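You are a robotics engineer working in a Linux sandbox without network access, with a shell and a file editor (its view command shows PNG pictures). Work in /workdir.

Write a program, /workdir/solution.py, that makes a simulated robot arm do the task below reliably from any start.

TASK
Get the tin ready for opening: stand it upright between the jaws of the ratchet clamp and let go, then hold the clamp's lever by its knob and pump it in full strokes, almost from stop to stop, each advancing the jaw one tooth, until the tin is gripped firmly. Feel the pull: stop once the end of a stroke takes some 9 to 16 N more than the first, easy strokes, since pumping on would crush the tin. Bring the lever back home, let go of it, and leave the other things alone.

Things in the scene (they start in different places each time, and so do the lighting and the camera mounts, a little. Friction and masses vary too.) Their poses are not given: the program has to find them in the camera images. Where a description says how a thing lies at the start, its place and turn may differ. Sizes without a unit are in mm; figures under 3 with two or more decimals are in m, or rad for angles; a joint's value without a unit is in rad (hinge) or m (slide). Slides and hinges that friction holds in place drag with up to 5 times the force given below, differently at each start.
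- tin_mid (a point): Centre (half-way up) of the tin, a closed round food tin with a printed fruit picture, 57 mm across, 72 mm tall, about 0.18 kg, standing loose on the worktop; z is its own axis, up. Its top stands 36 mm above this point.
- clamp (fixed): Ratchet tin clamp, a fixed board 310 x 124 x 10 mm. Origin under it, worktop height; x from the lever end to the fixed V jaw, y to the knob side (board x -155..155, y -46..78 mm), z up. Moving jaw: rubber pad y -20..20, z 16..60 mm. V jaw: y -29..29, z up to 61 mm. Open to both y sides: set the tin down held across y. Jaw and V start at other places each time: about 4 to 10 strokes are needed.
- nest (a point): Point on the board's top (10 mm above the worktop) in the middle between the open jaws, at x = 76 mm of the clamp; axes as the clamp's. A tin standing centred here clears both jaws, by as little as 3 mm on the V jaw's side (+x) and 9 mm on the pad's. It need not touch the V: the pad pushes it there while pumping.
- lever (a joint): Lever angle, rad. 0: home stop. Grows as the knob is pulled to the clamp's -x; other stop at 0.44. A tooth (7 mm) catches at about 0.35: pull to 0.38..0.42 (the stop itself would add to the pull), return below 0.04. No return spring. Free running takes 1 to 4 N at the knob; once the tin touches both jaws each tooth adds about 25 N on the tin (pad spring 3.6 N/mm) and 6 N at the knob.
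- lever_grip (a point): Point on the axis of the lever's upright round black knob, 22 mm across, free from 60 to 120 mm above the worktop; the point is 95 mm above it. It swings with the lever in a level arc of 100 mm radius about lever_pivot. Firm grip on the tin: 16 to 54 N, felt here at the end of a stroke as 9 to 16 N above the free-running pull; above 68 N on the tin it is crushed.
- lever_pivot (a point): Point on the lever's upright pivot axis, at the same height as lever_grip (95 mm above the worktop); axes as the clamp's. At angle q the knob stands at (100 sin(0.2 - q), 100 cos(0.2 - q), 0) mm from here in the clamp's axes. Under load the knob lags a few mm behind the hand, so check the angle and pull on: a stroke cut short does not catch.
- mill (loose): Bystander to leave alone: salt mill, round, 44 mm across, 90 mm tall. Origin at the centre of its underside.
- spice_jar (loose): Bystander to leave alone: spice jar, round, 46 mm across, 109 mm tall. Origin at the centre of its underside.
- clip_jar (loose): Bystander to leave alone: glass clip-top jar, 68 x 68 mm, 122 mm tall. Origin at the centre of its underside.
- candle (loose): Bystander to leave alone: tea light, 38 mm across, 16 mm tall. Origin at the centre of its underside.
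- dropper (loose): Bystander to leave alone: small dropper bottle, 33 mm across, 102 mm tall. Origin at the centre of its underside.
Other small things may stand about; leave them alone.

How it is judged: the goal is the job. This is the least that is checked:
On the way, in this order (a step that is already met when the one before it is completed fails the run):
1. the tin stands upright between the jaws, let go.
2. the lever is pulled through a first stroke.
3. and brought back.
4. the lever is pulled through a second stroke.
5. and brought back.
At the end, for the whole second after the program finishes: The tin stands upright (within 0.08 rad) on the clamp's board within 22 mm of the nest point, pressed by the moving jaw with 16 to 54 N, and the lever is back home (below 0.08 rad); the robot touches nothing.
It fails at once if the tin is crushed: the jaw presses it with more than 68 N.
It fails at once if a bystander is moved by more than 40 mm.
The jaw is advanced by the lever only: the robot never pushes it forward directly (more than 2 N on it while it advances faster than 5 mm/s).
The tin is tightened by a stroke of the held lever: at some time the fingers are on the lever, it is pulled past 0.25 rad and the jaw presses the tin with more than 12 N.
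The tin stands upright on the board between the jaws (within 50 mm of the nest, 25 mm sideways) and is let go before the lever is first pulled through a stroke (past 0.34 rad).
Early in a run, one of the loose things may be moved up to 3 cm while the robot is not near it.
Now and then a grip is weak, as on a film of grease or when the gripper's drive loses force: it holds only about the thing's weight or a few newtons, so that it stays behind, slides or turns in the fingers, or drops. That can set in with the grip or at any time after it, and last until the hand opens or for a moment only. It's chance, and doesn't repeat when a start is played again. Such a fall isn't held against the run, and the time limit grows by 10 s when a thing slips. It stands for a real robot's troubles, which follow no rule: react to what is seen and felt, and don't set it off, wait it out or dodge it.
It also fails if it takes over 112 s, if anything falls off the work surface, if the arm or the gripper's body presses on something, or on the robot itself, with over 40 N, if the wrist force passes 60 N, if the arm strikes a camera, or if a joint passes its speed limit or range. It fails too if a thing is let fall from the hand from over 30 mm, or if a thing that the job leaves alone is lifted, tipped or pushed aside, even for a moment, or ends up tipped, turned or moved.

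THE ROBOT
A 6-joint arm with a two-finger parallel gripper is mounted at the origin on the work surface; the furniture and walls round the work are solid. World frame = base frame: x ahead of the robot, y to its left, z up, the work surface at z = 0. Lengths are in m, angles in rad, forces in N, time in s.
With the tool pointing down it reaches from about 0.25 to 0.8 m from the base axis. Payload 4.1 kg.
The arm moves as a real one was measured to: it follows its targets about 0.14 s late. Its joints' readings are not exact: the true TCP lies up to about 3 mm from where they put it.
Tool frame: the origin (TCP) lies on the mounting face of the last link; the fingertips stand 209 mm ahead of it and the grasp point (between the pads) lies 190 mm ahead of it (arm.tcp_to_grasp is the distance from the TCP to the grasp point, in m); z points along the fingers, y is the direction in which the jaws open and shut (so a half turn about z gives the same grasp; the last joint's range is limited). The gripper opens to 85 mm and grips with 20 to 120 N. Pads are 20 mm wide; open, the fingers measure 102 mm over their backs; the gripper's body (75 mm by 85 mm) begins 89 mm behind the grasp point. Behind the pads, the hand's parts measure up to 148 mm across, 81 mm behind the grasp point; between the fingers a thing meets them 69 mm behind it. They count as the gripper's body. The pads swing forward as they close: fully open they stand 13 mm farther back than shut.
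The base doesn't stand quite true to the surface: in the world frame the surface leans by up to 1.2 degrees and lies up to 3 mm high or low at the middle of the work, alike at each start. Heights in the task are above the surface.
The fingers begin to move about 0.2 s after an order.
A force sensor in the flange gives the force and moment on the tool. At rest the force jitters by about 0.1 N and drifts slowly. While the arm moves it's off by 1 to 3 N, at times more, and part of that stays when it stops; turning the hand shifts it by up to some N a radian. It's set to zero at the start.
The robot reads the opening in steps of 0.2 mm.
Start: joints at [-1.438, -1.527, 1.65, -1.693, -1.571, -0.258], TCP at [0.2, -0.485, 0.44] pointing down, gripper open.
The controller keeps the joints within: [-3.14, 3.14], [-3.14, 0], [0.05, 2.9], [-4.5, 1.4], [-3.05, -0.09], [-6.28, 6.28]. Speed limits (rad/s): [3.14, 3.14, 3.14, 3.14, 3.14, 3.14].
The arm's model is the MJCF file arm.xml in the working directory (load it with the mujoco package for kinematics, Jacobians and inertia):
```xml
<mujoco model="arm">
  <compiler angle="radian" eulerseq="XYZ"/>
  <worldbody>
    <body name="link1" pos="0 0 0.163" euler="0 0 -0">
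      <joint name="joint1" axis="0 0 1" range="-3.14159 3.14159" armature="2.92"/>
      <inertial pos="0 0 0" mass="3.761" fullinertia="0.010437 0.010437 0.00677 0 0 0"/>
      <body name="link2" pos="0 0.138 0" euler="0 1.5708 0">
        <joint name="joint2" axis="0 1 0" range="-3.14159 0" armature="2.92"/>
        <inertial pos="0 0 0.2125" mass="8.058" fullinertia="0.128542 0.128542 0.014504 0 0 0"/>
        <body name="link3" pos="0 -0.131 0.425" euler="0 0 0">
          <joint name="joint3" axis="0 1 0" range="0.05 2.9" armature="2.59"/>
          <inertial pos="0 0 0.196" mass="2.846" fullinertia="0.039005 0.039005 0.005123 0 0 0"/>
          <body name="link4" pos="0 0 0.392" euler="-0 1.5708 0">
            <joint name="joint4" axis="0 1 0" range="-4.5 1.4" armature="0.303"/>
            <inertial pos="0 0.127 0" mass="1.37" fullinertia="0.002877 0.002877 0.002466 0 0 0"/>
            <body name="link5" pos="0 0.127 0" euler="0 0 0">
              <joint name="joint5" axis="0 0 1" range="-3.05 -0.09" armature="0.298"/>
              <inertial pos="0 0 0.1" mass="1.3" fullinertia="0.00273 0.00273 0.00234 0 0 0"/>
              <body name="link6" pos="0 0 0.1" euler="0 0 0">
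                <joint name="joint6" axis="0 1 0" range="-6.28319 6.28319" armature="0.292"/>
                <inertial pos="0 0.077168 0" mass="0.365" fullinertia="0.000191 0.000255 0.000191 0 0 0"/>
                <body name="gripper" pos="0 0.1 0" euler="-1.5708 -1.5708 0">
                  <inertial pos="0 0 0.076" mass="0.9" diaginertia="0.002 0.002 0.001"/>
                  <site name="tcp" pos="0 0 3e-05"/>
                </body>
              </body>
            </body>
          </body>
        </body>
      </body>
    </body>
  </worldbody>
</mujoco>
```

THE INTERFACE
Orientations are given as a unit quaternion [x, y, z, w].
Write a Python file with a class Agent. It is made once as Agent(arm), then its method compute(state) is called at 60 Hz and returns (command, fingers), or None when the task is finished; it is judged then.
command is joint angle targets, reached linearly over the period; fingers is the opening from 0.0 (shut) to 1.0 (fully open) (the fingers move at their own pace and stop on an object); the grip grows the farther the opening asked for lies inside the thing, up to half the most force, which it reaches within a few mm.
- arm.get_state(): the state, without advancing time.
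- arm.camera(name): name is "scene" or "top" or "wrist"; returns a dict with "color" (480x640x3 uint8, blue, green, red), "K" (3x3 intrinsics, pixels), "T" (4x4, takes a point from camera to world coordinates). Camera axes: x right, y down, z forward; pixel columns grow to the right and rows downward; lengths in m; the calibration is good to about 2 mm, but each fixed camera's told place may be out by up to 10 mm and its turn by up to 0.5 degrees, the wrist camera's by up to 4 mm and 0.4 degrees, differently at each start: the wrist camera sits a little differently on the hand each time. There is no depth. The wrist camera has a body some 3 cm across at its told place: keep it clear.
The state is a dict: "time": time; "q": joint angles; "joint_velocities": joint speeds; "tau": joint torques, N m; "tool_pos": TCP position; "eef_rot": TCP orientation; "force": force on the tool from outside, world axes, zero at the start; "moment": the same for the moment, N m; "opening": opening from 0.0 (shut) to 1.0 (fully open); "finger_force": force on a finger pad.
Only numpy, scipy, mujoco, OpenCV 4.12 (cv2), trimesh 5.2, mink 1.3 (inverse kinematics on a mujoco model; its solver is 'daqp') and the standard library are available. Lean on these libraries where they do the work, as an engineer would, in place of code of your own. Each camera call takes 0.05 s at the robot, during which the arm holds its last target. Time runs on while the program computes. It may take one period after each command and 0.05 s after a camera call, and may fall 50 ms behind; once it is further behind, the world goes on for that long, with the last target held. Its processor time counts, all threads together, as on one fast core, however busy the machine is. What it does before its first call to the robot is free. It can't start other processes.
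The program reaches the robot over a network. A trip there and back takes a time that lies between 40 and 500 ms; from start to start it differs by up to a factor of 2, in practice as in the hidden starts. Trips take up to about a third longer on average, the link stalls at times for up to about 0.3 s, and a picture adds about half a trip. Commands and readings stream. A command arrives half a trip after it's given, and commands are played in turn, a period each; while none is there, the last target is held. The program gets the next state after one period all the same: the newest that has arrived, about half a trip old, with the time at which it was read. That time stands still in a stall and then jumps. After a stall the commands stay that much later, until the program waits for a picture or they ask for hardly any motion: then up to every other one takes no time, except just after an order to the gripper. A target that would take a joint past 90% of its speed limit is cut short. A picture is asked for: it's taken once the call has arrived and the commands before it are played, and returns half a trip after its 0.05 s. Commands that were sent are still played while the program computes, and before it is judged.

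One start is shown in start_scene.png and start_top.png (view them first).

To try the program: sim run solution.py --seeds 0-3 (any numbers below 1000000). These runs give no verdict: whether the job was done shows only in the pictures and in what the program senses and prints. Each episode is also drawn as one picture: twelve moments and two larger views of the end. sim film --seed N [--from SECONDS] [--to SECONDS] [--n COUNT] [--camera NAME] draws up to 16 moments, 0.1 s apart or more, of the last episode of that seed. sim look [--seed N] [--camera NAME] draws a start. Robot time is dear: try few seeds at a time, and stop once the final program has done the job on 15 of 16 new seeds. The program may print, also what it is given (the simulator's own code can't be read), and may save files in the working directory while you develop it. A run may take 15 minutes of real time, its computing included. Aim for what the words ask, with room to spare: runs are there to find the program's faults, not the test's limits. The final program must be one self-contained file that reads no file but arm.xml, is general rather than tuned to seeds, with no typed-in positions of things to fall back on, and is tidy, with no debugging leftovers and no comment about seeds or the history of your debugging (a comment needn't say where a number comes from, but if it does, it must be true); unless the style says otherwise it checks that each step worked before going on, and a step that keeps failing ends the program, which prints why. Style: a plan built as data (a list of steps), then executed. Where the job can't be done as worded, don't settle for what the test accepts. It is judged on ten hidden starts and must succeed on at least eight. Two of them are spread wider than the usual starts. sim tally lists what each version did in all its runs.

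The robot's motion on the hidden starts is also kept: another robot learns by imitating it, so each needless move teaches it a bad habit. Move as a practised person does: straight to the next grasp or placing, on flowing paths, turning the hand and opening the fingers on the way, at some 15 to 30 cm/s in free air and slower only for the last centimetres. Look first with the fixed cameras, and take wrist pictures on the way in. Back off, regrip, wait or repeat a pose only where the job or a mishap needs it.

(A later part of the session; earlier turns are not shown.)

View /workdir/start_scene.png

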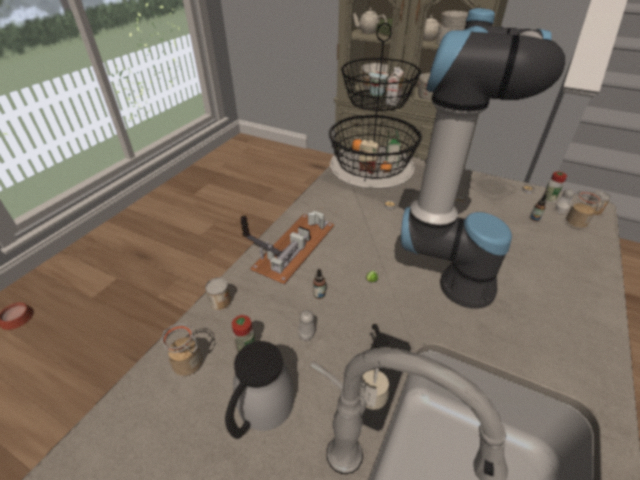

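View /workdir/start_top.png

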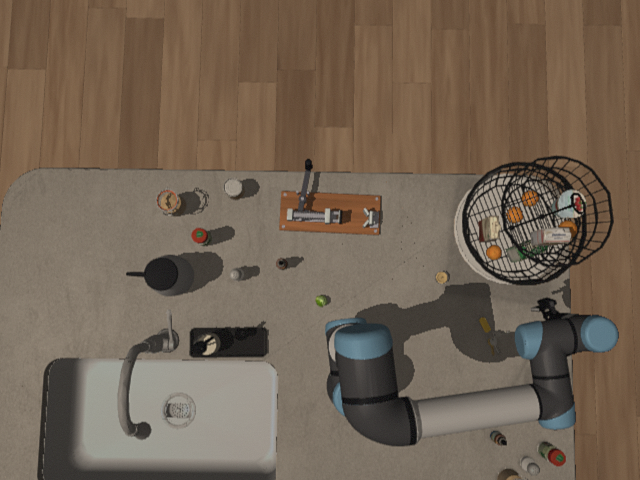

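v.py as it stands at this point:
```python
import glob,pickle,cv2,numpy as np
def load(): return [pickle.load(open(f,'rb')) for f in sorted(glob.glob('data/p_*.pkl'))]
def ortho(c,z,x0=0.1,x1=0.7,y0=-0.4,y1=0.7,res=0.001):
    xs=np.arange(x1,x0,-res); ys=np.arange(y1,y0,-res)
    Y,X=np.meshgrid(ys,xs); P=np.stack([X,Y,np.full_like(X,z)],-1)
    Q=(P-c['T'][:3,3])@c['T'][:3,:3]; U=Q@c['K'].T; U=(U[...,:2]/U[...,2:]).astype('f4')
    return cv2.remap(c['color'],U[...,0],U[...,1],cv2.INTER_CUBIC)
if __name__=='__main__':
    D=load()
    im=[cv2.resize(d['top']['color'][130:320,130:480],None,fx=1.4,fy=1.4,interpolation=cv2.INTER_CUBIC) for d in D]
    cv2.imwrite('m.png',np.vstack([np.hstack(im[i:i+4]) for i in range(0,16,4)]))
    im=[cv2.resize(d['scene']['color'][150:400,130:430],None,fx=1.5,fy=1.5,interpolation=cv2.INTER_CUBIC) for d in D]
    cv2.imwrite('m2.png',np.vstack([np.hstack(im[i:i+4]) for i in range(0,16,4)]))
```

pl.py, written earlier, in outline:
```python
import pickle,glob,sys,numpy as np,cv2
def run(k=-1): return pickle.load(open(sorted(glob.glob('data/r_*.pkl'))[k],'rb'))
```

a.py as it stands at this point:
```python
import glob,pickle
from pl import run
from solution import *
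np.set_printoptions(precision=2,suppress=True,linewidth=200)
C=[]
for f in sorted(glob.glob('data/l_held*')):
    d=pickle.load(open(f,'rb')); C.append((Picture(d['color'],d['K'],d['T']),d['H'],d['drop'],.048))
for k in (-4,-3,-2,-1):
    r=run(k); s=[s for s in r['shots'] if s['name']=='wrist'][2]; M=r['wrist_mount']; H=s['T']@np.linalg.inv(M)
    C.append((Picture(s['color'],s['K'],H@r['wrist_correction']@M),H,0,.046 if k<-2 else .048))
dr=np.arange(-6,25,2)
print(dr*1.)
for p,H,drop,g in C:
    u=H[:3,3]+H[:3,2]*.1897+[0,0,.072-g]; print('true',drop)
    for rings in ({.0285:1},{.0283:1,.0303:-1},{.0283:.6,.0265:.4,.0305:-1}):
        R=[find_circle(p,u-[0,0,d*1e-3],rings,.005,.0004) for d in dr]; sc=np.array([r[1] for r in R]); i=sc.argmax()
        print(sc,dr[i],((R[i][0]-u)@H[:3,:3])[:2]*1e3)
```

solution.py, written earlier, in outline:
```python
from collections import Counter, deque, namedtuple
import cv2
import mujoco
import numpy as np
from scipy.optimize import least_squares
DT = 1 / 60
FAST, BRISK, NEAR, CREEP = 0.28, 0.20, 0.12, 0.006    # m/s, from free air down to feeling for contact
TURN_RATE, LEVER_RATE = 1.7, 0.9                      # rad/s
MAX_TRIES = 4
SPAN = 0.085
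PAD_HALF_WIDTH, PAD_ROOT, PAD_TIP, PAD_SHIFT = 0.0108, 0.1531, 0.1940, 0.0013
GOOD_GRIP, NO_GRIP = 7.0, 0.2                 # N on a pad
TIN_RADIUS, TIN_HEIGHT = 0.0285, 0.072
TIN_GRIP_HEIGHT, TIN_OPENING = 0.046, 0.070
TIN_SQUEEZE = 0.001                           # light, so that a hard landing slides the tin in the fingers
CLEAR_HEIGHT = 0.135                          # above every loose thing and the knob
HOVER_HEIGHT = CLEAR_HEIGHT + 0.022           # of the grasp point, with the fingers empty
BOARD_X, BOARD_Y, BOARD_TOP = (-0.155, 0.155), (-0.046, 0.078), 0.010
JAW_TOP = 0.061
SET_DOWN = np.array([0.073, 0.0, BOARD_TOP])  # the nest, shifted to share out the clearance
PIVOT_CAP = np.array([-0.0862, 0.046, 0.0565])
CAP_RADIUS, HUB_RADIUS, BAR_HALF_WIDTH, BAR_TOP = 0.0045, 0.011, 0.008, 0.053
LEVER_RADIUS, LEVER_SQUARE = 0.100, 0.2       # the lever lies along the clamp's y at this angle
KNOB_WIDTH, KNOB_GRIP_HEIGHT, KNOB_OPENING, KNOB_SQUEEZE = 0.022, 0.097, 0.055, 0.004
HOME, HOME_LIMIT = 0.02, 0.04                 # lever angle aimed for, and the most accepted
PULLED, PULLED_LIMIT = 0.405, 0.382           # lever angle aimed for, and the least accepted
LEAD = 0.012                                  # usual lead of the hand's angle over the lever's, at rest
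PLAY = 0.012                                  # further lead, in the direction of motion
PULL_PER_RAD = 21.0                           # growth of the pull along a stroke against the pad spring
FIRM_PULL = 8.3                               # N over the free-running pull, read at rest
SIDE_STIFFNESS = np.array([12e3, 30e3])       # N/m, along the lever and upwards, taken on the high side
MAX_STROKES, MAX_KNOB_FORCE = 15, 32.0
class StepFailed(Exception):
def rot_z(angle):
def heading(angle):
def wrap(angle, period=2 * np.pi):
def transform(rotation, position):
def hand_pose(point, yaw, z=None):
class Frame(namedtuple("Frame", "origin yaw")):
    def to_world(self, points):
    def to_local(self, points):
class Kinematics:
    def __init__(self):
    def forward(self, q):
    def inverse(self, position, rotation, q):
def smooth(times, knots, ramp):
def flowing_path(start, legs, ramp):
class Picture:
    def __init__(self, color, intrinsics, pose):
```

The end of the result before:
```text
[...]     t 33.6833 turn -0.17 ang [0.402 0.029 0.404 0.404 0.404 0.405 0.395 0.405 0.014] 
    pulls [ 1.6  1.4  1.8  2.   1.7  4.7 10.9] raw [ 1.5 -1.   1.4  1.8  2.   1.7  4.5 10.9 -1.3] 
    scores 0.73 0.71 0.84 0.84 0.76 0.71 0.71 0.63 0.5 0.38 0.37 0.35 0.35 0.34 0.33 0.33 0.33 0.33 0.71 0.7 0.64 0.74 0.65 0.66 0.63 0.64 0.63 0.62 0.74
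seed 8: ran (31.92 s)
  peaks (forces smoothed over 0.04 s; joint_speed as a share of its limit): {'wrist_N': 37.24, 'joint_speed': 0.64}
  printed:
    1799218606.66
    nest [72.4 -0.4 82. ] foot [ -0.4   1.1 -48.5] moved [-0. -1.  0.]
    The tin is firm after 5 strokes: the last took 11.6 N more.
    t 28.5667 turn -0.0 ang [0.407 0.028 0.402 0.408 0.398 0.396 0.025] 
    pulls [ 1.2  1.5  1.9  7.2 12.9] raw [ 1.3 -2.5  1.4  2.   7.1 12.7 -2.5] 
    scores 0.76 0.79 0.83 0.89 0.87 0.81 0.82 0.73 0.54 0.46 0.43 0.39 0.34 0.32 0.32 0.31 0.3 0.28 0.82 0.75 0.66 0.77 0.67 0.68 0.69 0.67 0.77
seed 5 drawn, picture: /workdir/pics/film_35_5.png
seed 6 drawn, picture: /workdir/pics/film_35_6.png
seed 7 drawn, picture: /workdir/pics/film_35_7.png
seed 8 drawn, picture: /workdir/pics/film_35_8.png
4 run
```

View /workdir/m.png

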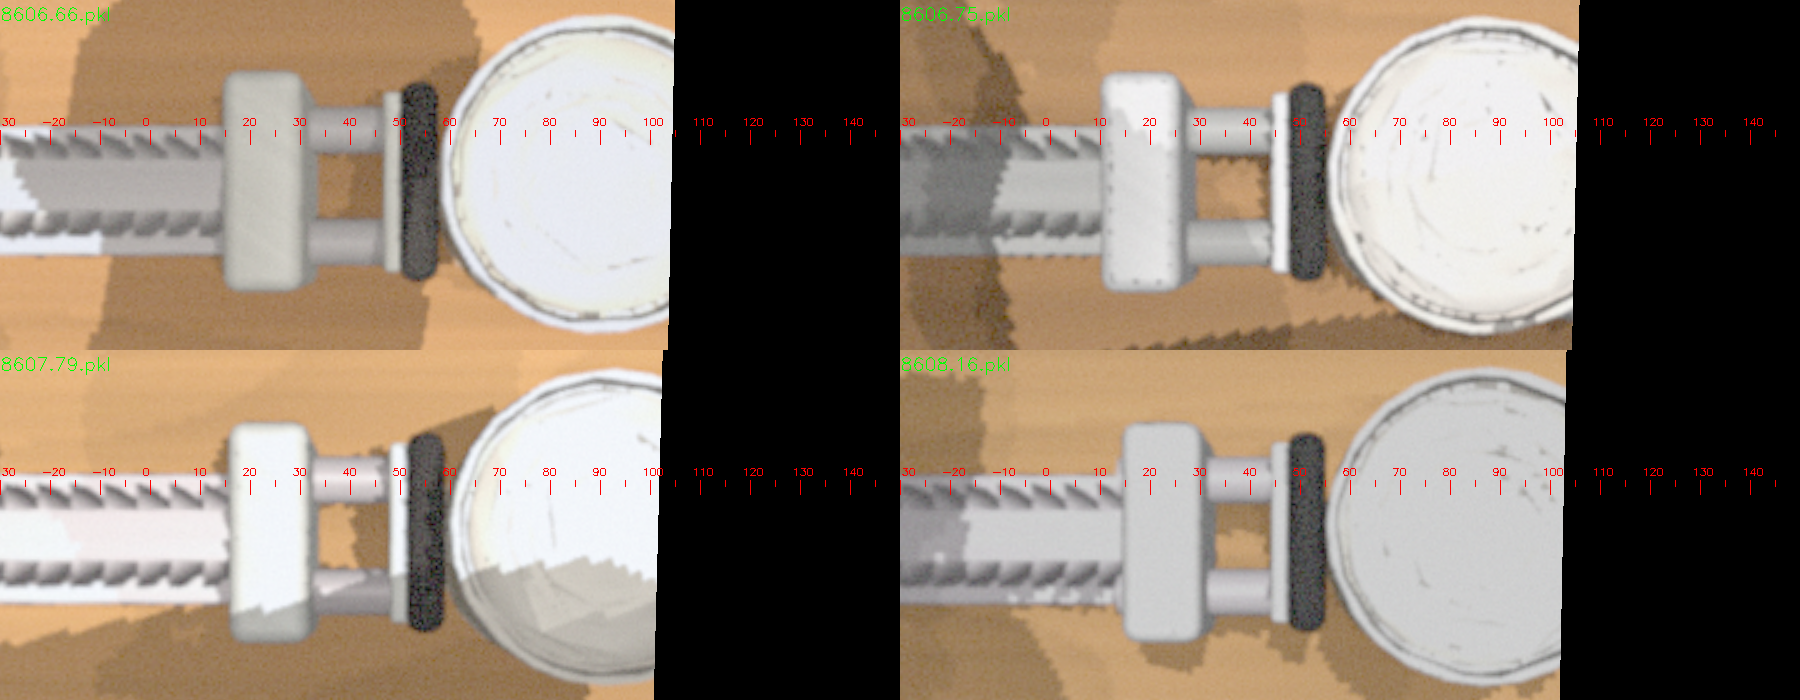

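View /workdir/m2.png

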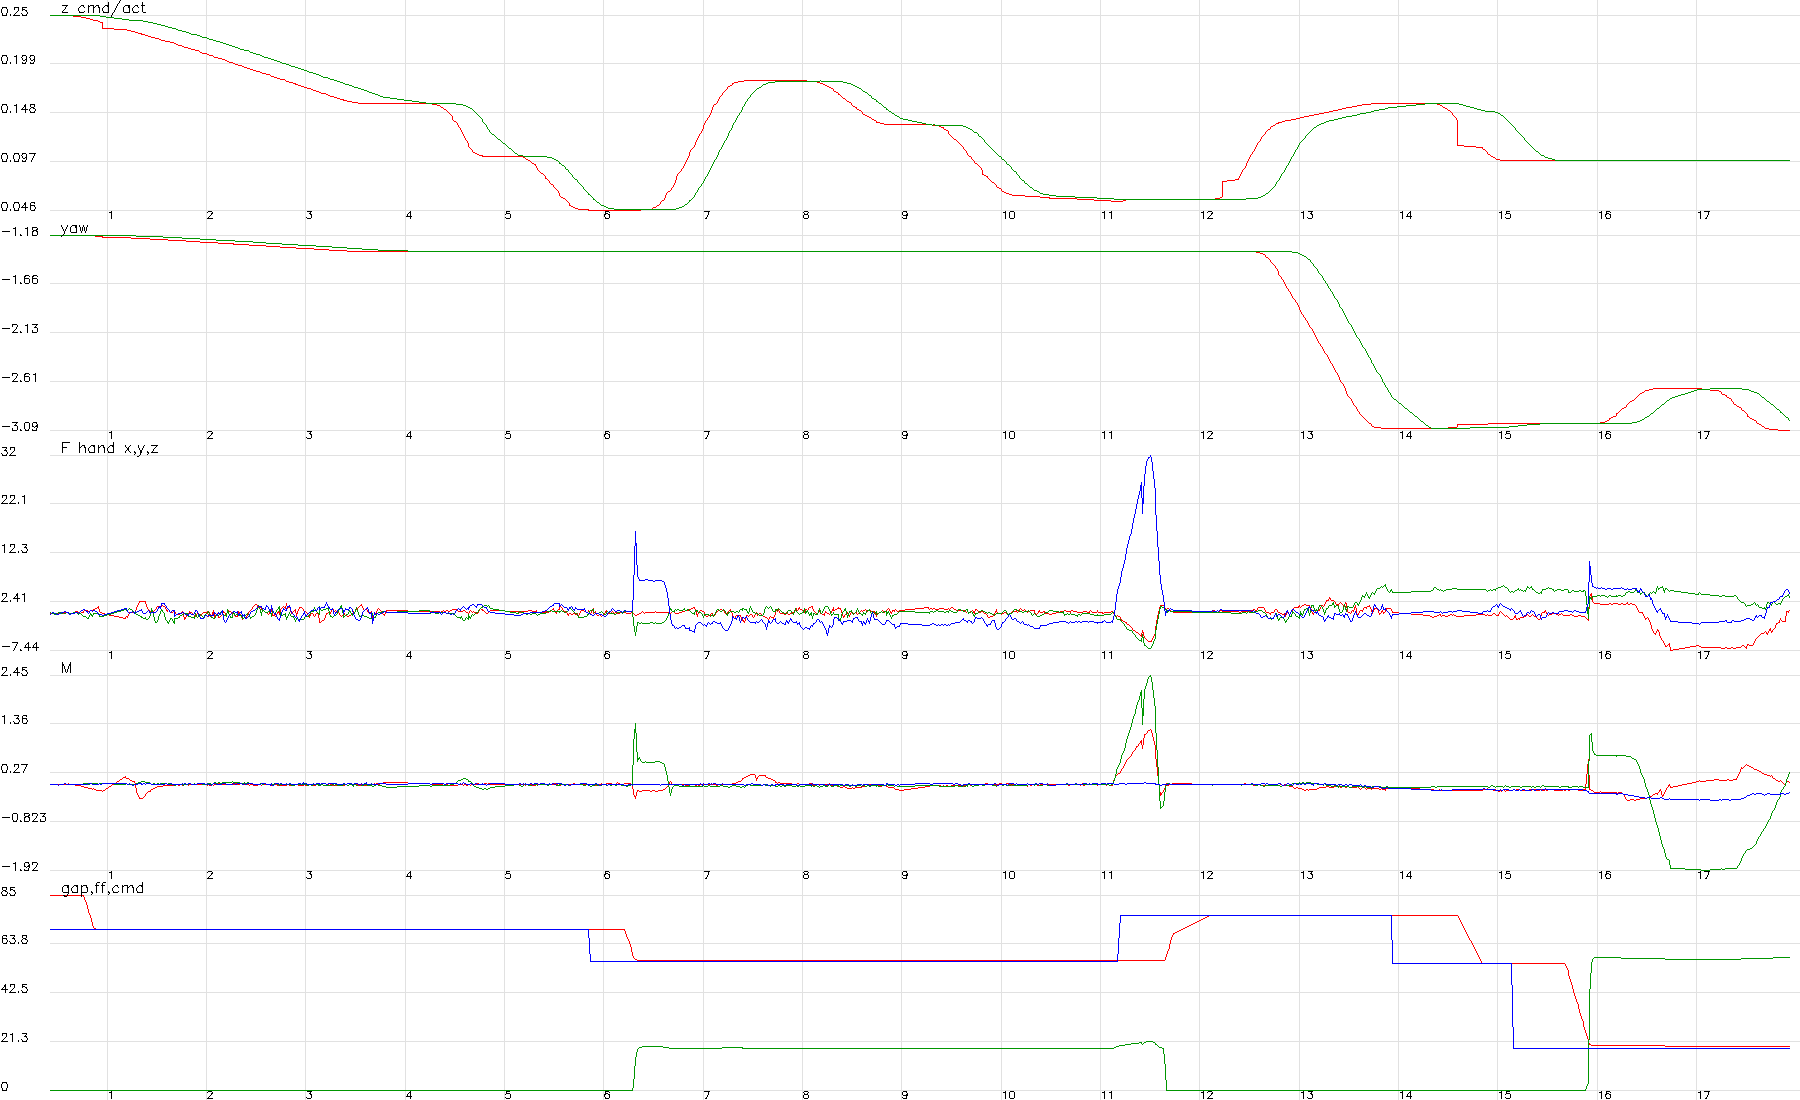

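```bash
cd /workdir; mkdir -p looks; for s in $(seq 100 163); do f=$(sim look --seed $s --camera top | awk '{print $2}'); mv $f looks/t_$s.png; done
cat > a.py <<'E'
from v import *
from pl import run
import solution
from solution import *
for k in range(-6,0):
    r=run(k); L=np.array(r['log']); m=(L[:,0]>9)&(L[:,0]<14)&(L[:,12]>3)&(L[:,8]<.07); i=np.argmax(m); print('contact',(L[i,8]-r['clamp'][0][2]-.01+r['foot'][2])*1e3,r['foot'][2])
D=load(); T=D[0]['top']['T'].copy(); T[:3,3]=np.mean([d['top']['T'][:3,3] for d in D],0); out=[]
for f in sorted(glob.glob('looks/t_*.png')):
    top=Picture(cv2.imread(f),D[0]['top']['K'],T)
    try: cl=find_board(top); lid=find_lid_from_top(top)
    except StepFailed as e: print(f,e); continue
    level = np.log(top.color.min(axis=2) + np.float32(3)) - np.log(worktop_color(top).min())
    radius=9.8; r = np.hypot(*np.mgrid[-16:17, -16:17]); disc, ring = r < radius - 1, (r > radius + 1.5) & (r < radius + 5)
    s = (cv2.filter2D(np.clip(level, -0.15, 0.15), -1, disc / disc.sum()) - 2 * cv2.filter2D(np.clip(level, 0, 0.15), -1, ring / ring.sum())); s[~worktop_patch(top)]=-1
    a=s.max(); cv2.circle(s,top.project(lid).astype(int),20,-1,-1); 
    C=find_clutter(top,lid); y=choose_grasp_yaw(C,[lid],cl.yaw)
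    print(f[8:11],round(a,3),round(s.max(),3),np.unravel_index(s.argmax(),s.shape)[0],np.unravel_index(s.argmax(),s.shape)[1],round(y-cl.yaw,2),finger_gaps(C,lid,y).min().round(3),end=' | ')
    im=top.color.copy(); u=lambda p:np.round(top.project(p)).astype('i4')
    cv2.polylines(im,[u(Frame(lid,y).to_world([[.015,.056,0],[-.015,.056,0],[-.015,-.056,0],[.015,-.056,0]]))],True,(0,255,0)); cv2.circle(im,u(cl.to_world(SET_DOWN)),2,(255,0,0),-1)
    out.append(im[140:300,140:460])
out+=[out[0]*0]*(66-len(out))
cv2.imwrite('m.png',np.vstack([np.hstack(out[i:i+6]) for i in range(0,66,6)]))
E
python3 a.py
```

View /workdir/m.png

```text
contact 0.9891973921977437 -0.048
contact 2.7586922888742302 -0.048
contact -0.10598922031823665 -0.0485
contact 2.4851960706240086 -0.046
contact 0.6753854272662438 -0.046
contact -1.5636358903068983 -0.0485
100 0.112 0.022 225 557 0.0 0.046 | 101 0.104 0.026 233 559 0.0 0.072 | 102 0.118 0.013 179 387 0.0 0.11 | 103 0.119 0.028 230 558 0.0 0.02 | 104 0.109 0.018 217 573 0.0 0.021 | 105 0.081 0.012 214 569 -0.61 0.023 | 106 0.13 0.032 234 560 0.0 0.071 | 107 0.106 0.018 221 567 0.0 0.082 | 108 0.13 0.021 226 573 0.0 0.038 | 109 0.135 0.022 234 570 0.0 0.071 | 110 0.107 0.012 271 231 0.0 0.032 | 111 0.117 0.031 286 240 -0.79 0.017 | 112 0.114 0.025 188 387 0.0 0.035 | 113 0.123 0.028 229 561 0.0 0.074 | 114 0.099 0.028 227 567 0.0 0.062 | 115 0.108 0.014 227 563 0.0 0.078 | 116 0.108 0.021 236 558 0.0 0.033 | 117 0.126 0.041 232 570 0.26 0.026 | 118 0.126 0.032 233 559 0.0 0.105 | 119 0.132 0.012 250 177 0.0 0.05 | 120 0.121 0.02 221 556 0.0 0.052 | 121 0.083 0.021 225 554 0.0 0.026 | 122 0.128 0.028 214 561 0.0 0.117 | 123 0.098 0.026 236 437 0.0 0.039 | 124 0.13 0.015 220 416 0.0 0.036 | 125 0.117 0.027 226 570 0.0 0.044 | 126 0.109 0.029 219 561 0.0 0.04 | 127 0.133 0.04 223 361 0.0 0.101 | 128 0.118 0.022 215 566 0.79 0.014 | 129 0.12 0.027 222 442 0.0 0.0 | 130 0.118 0.02 317 440 0.0 0.034 | 131 0.131 0.018 181 386 0.0 0.043 | 132 0.114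 0.043 232 558 0.0 0.066 | 133 0.105 0.038 211 172 0.0 0.02 | 134 0.097 0.032 231 576 0.0 0.028 | 135 0.121 0.021 223 564 0.0 0.049 | 136 0.112 0.028 231 559 0.0 0.038 | 137 0.107 0.018 217 568 0.0 0.043 | 138 0.125 0.017 232 563 0.0 0.081 | 139 0.118 0.015 241 569 0.0 0.02 | 140 0.125 0.023 181 376 1.13 0.019 | 141 0.123 0.013 206 565 0.0 0.023 | 142 0.131 0.025 231 558 0.0 0.102 | 143 0.129 0.025 221 370 0.0 0.071 | 144 0.117 0.027 224 560 -0.09 0.023 | 145 0.13 0.029 224 558 0.0 0.081 | looks/t_146.png the clamp's board is not seen
147 0.131 0.022 225 559 0.0 0.087 | 148 0.128 0.014 213 385 0.0 0.024 | 149 0.106 0.018 235 562 0.0 0.038 | 150 0.119 0.024 183 384 0.0 0.114 | looks/t_151.png the clamp's board is not seen
152 0.118 0.036 234 366 0.0 0.05 | 153 0.126 0.023 187 378 0.0 0.074 | 154 0.117 0.027 187 380 0.0 0.133 | 155 0.126 0.025 233 565 -0.09 0.0 | 156 0.121 0.012 229 286 0.0 0.055 | 157 0.108 0.008 226 561 0.0 0.07 | 158 0.119 0.02 234 558 0.0 0.132 | 159 0.119 0.018 223 567 0.0 0.044 | 160 0.121 0.021 309 448 0.0 0.142 | 161 0.128 0.015 185 373 0.0 0.037 | 162 0.121 0.019 248 175 0.0 0.097 | 163 0.128 0.026 188 383 0.0 0.102 |
```

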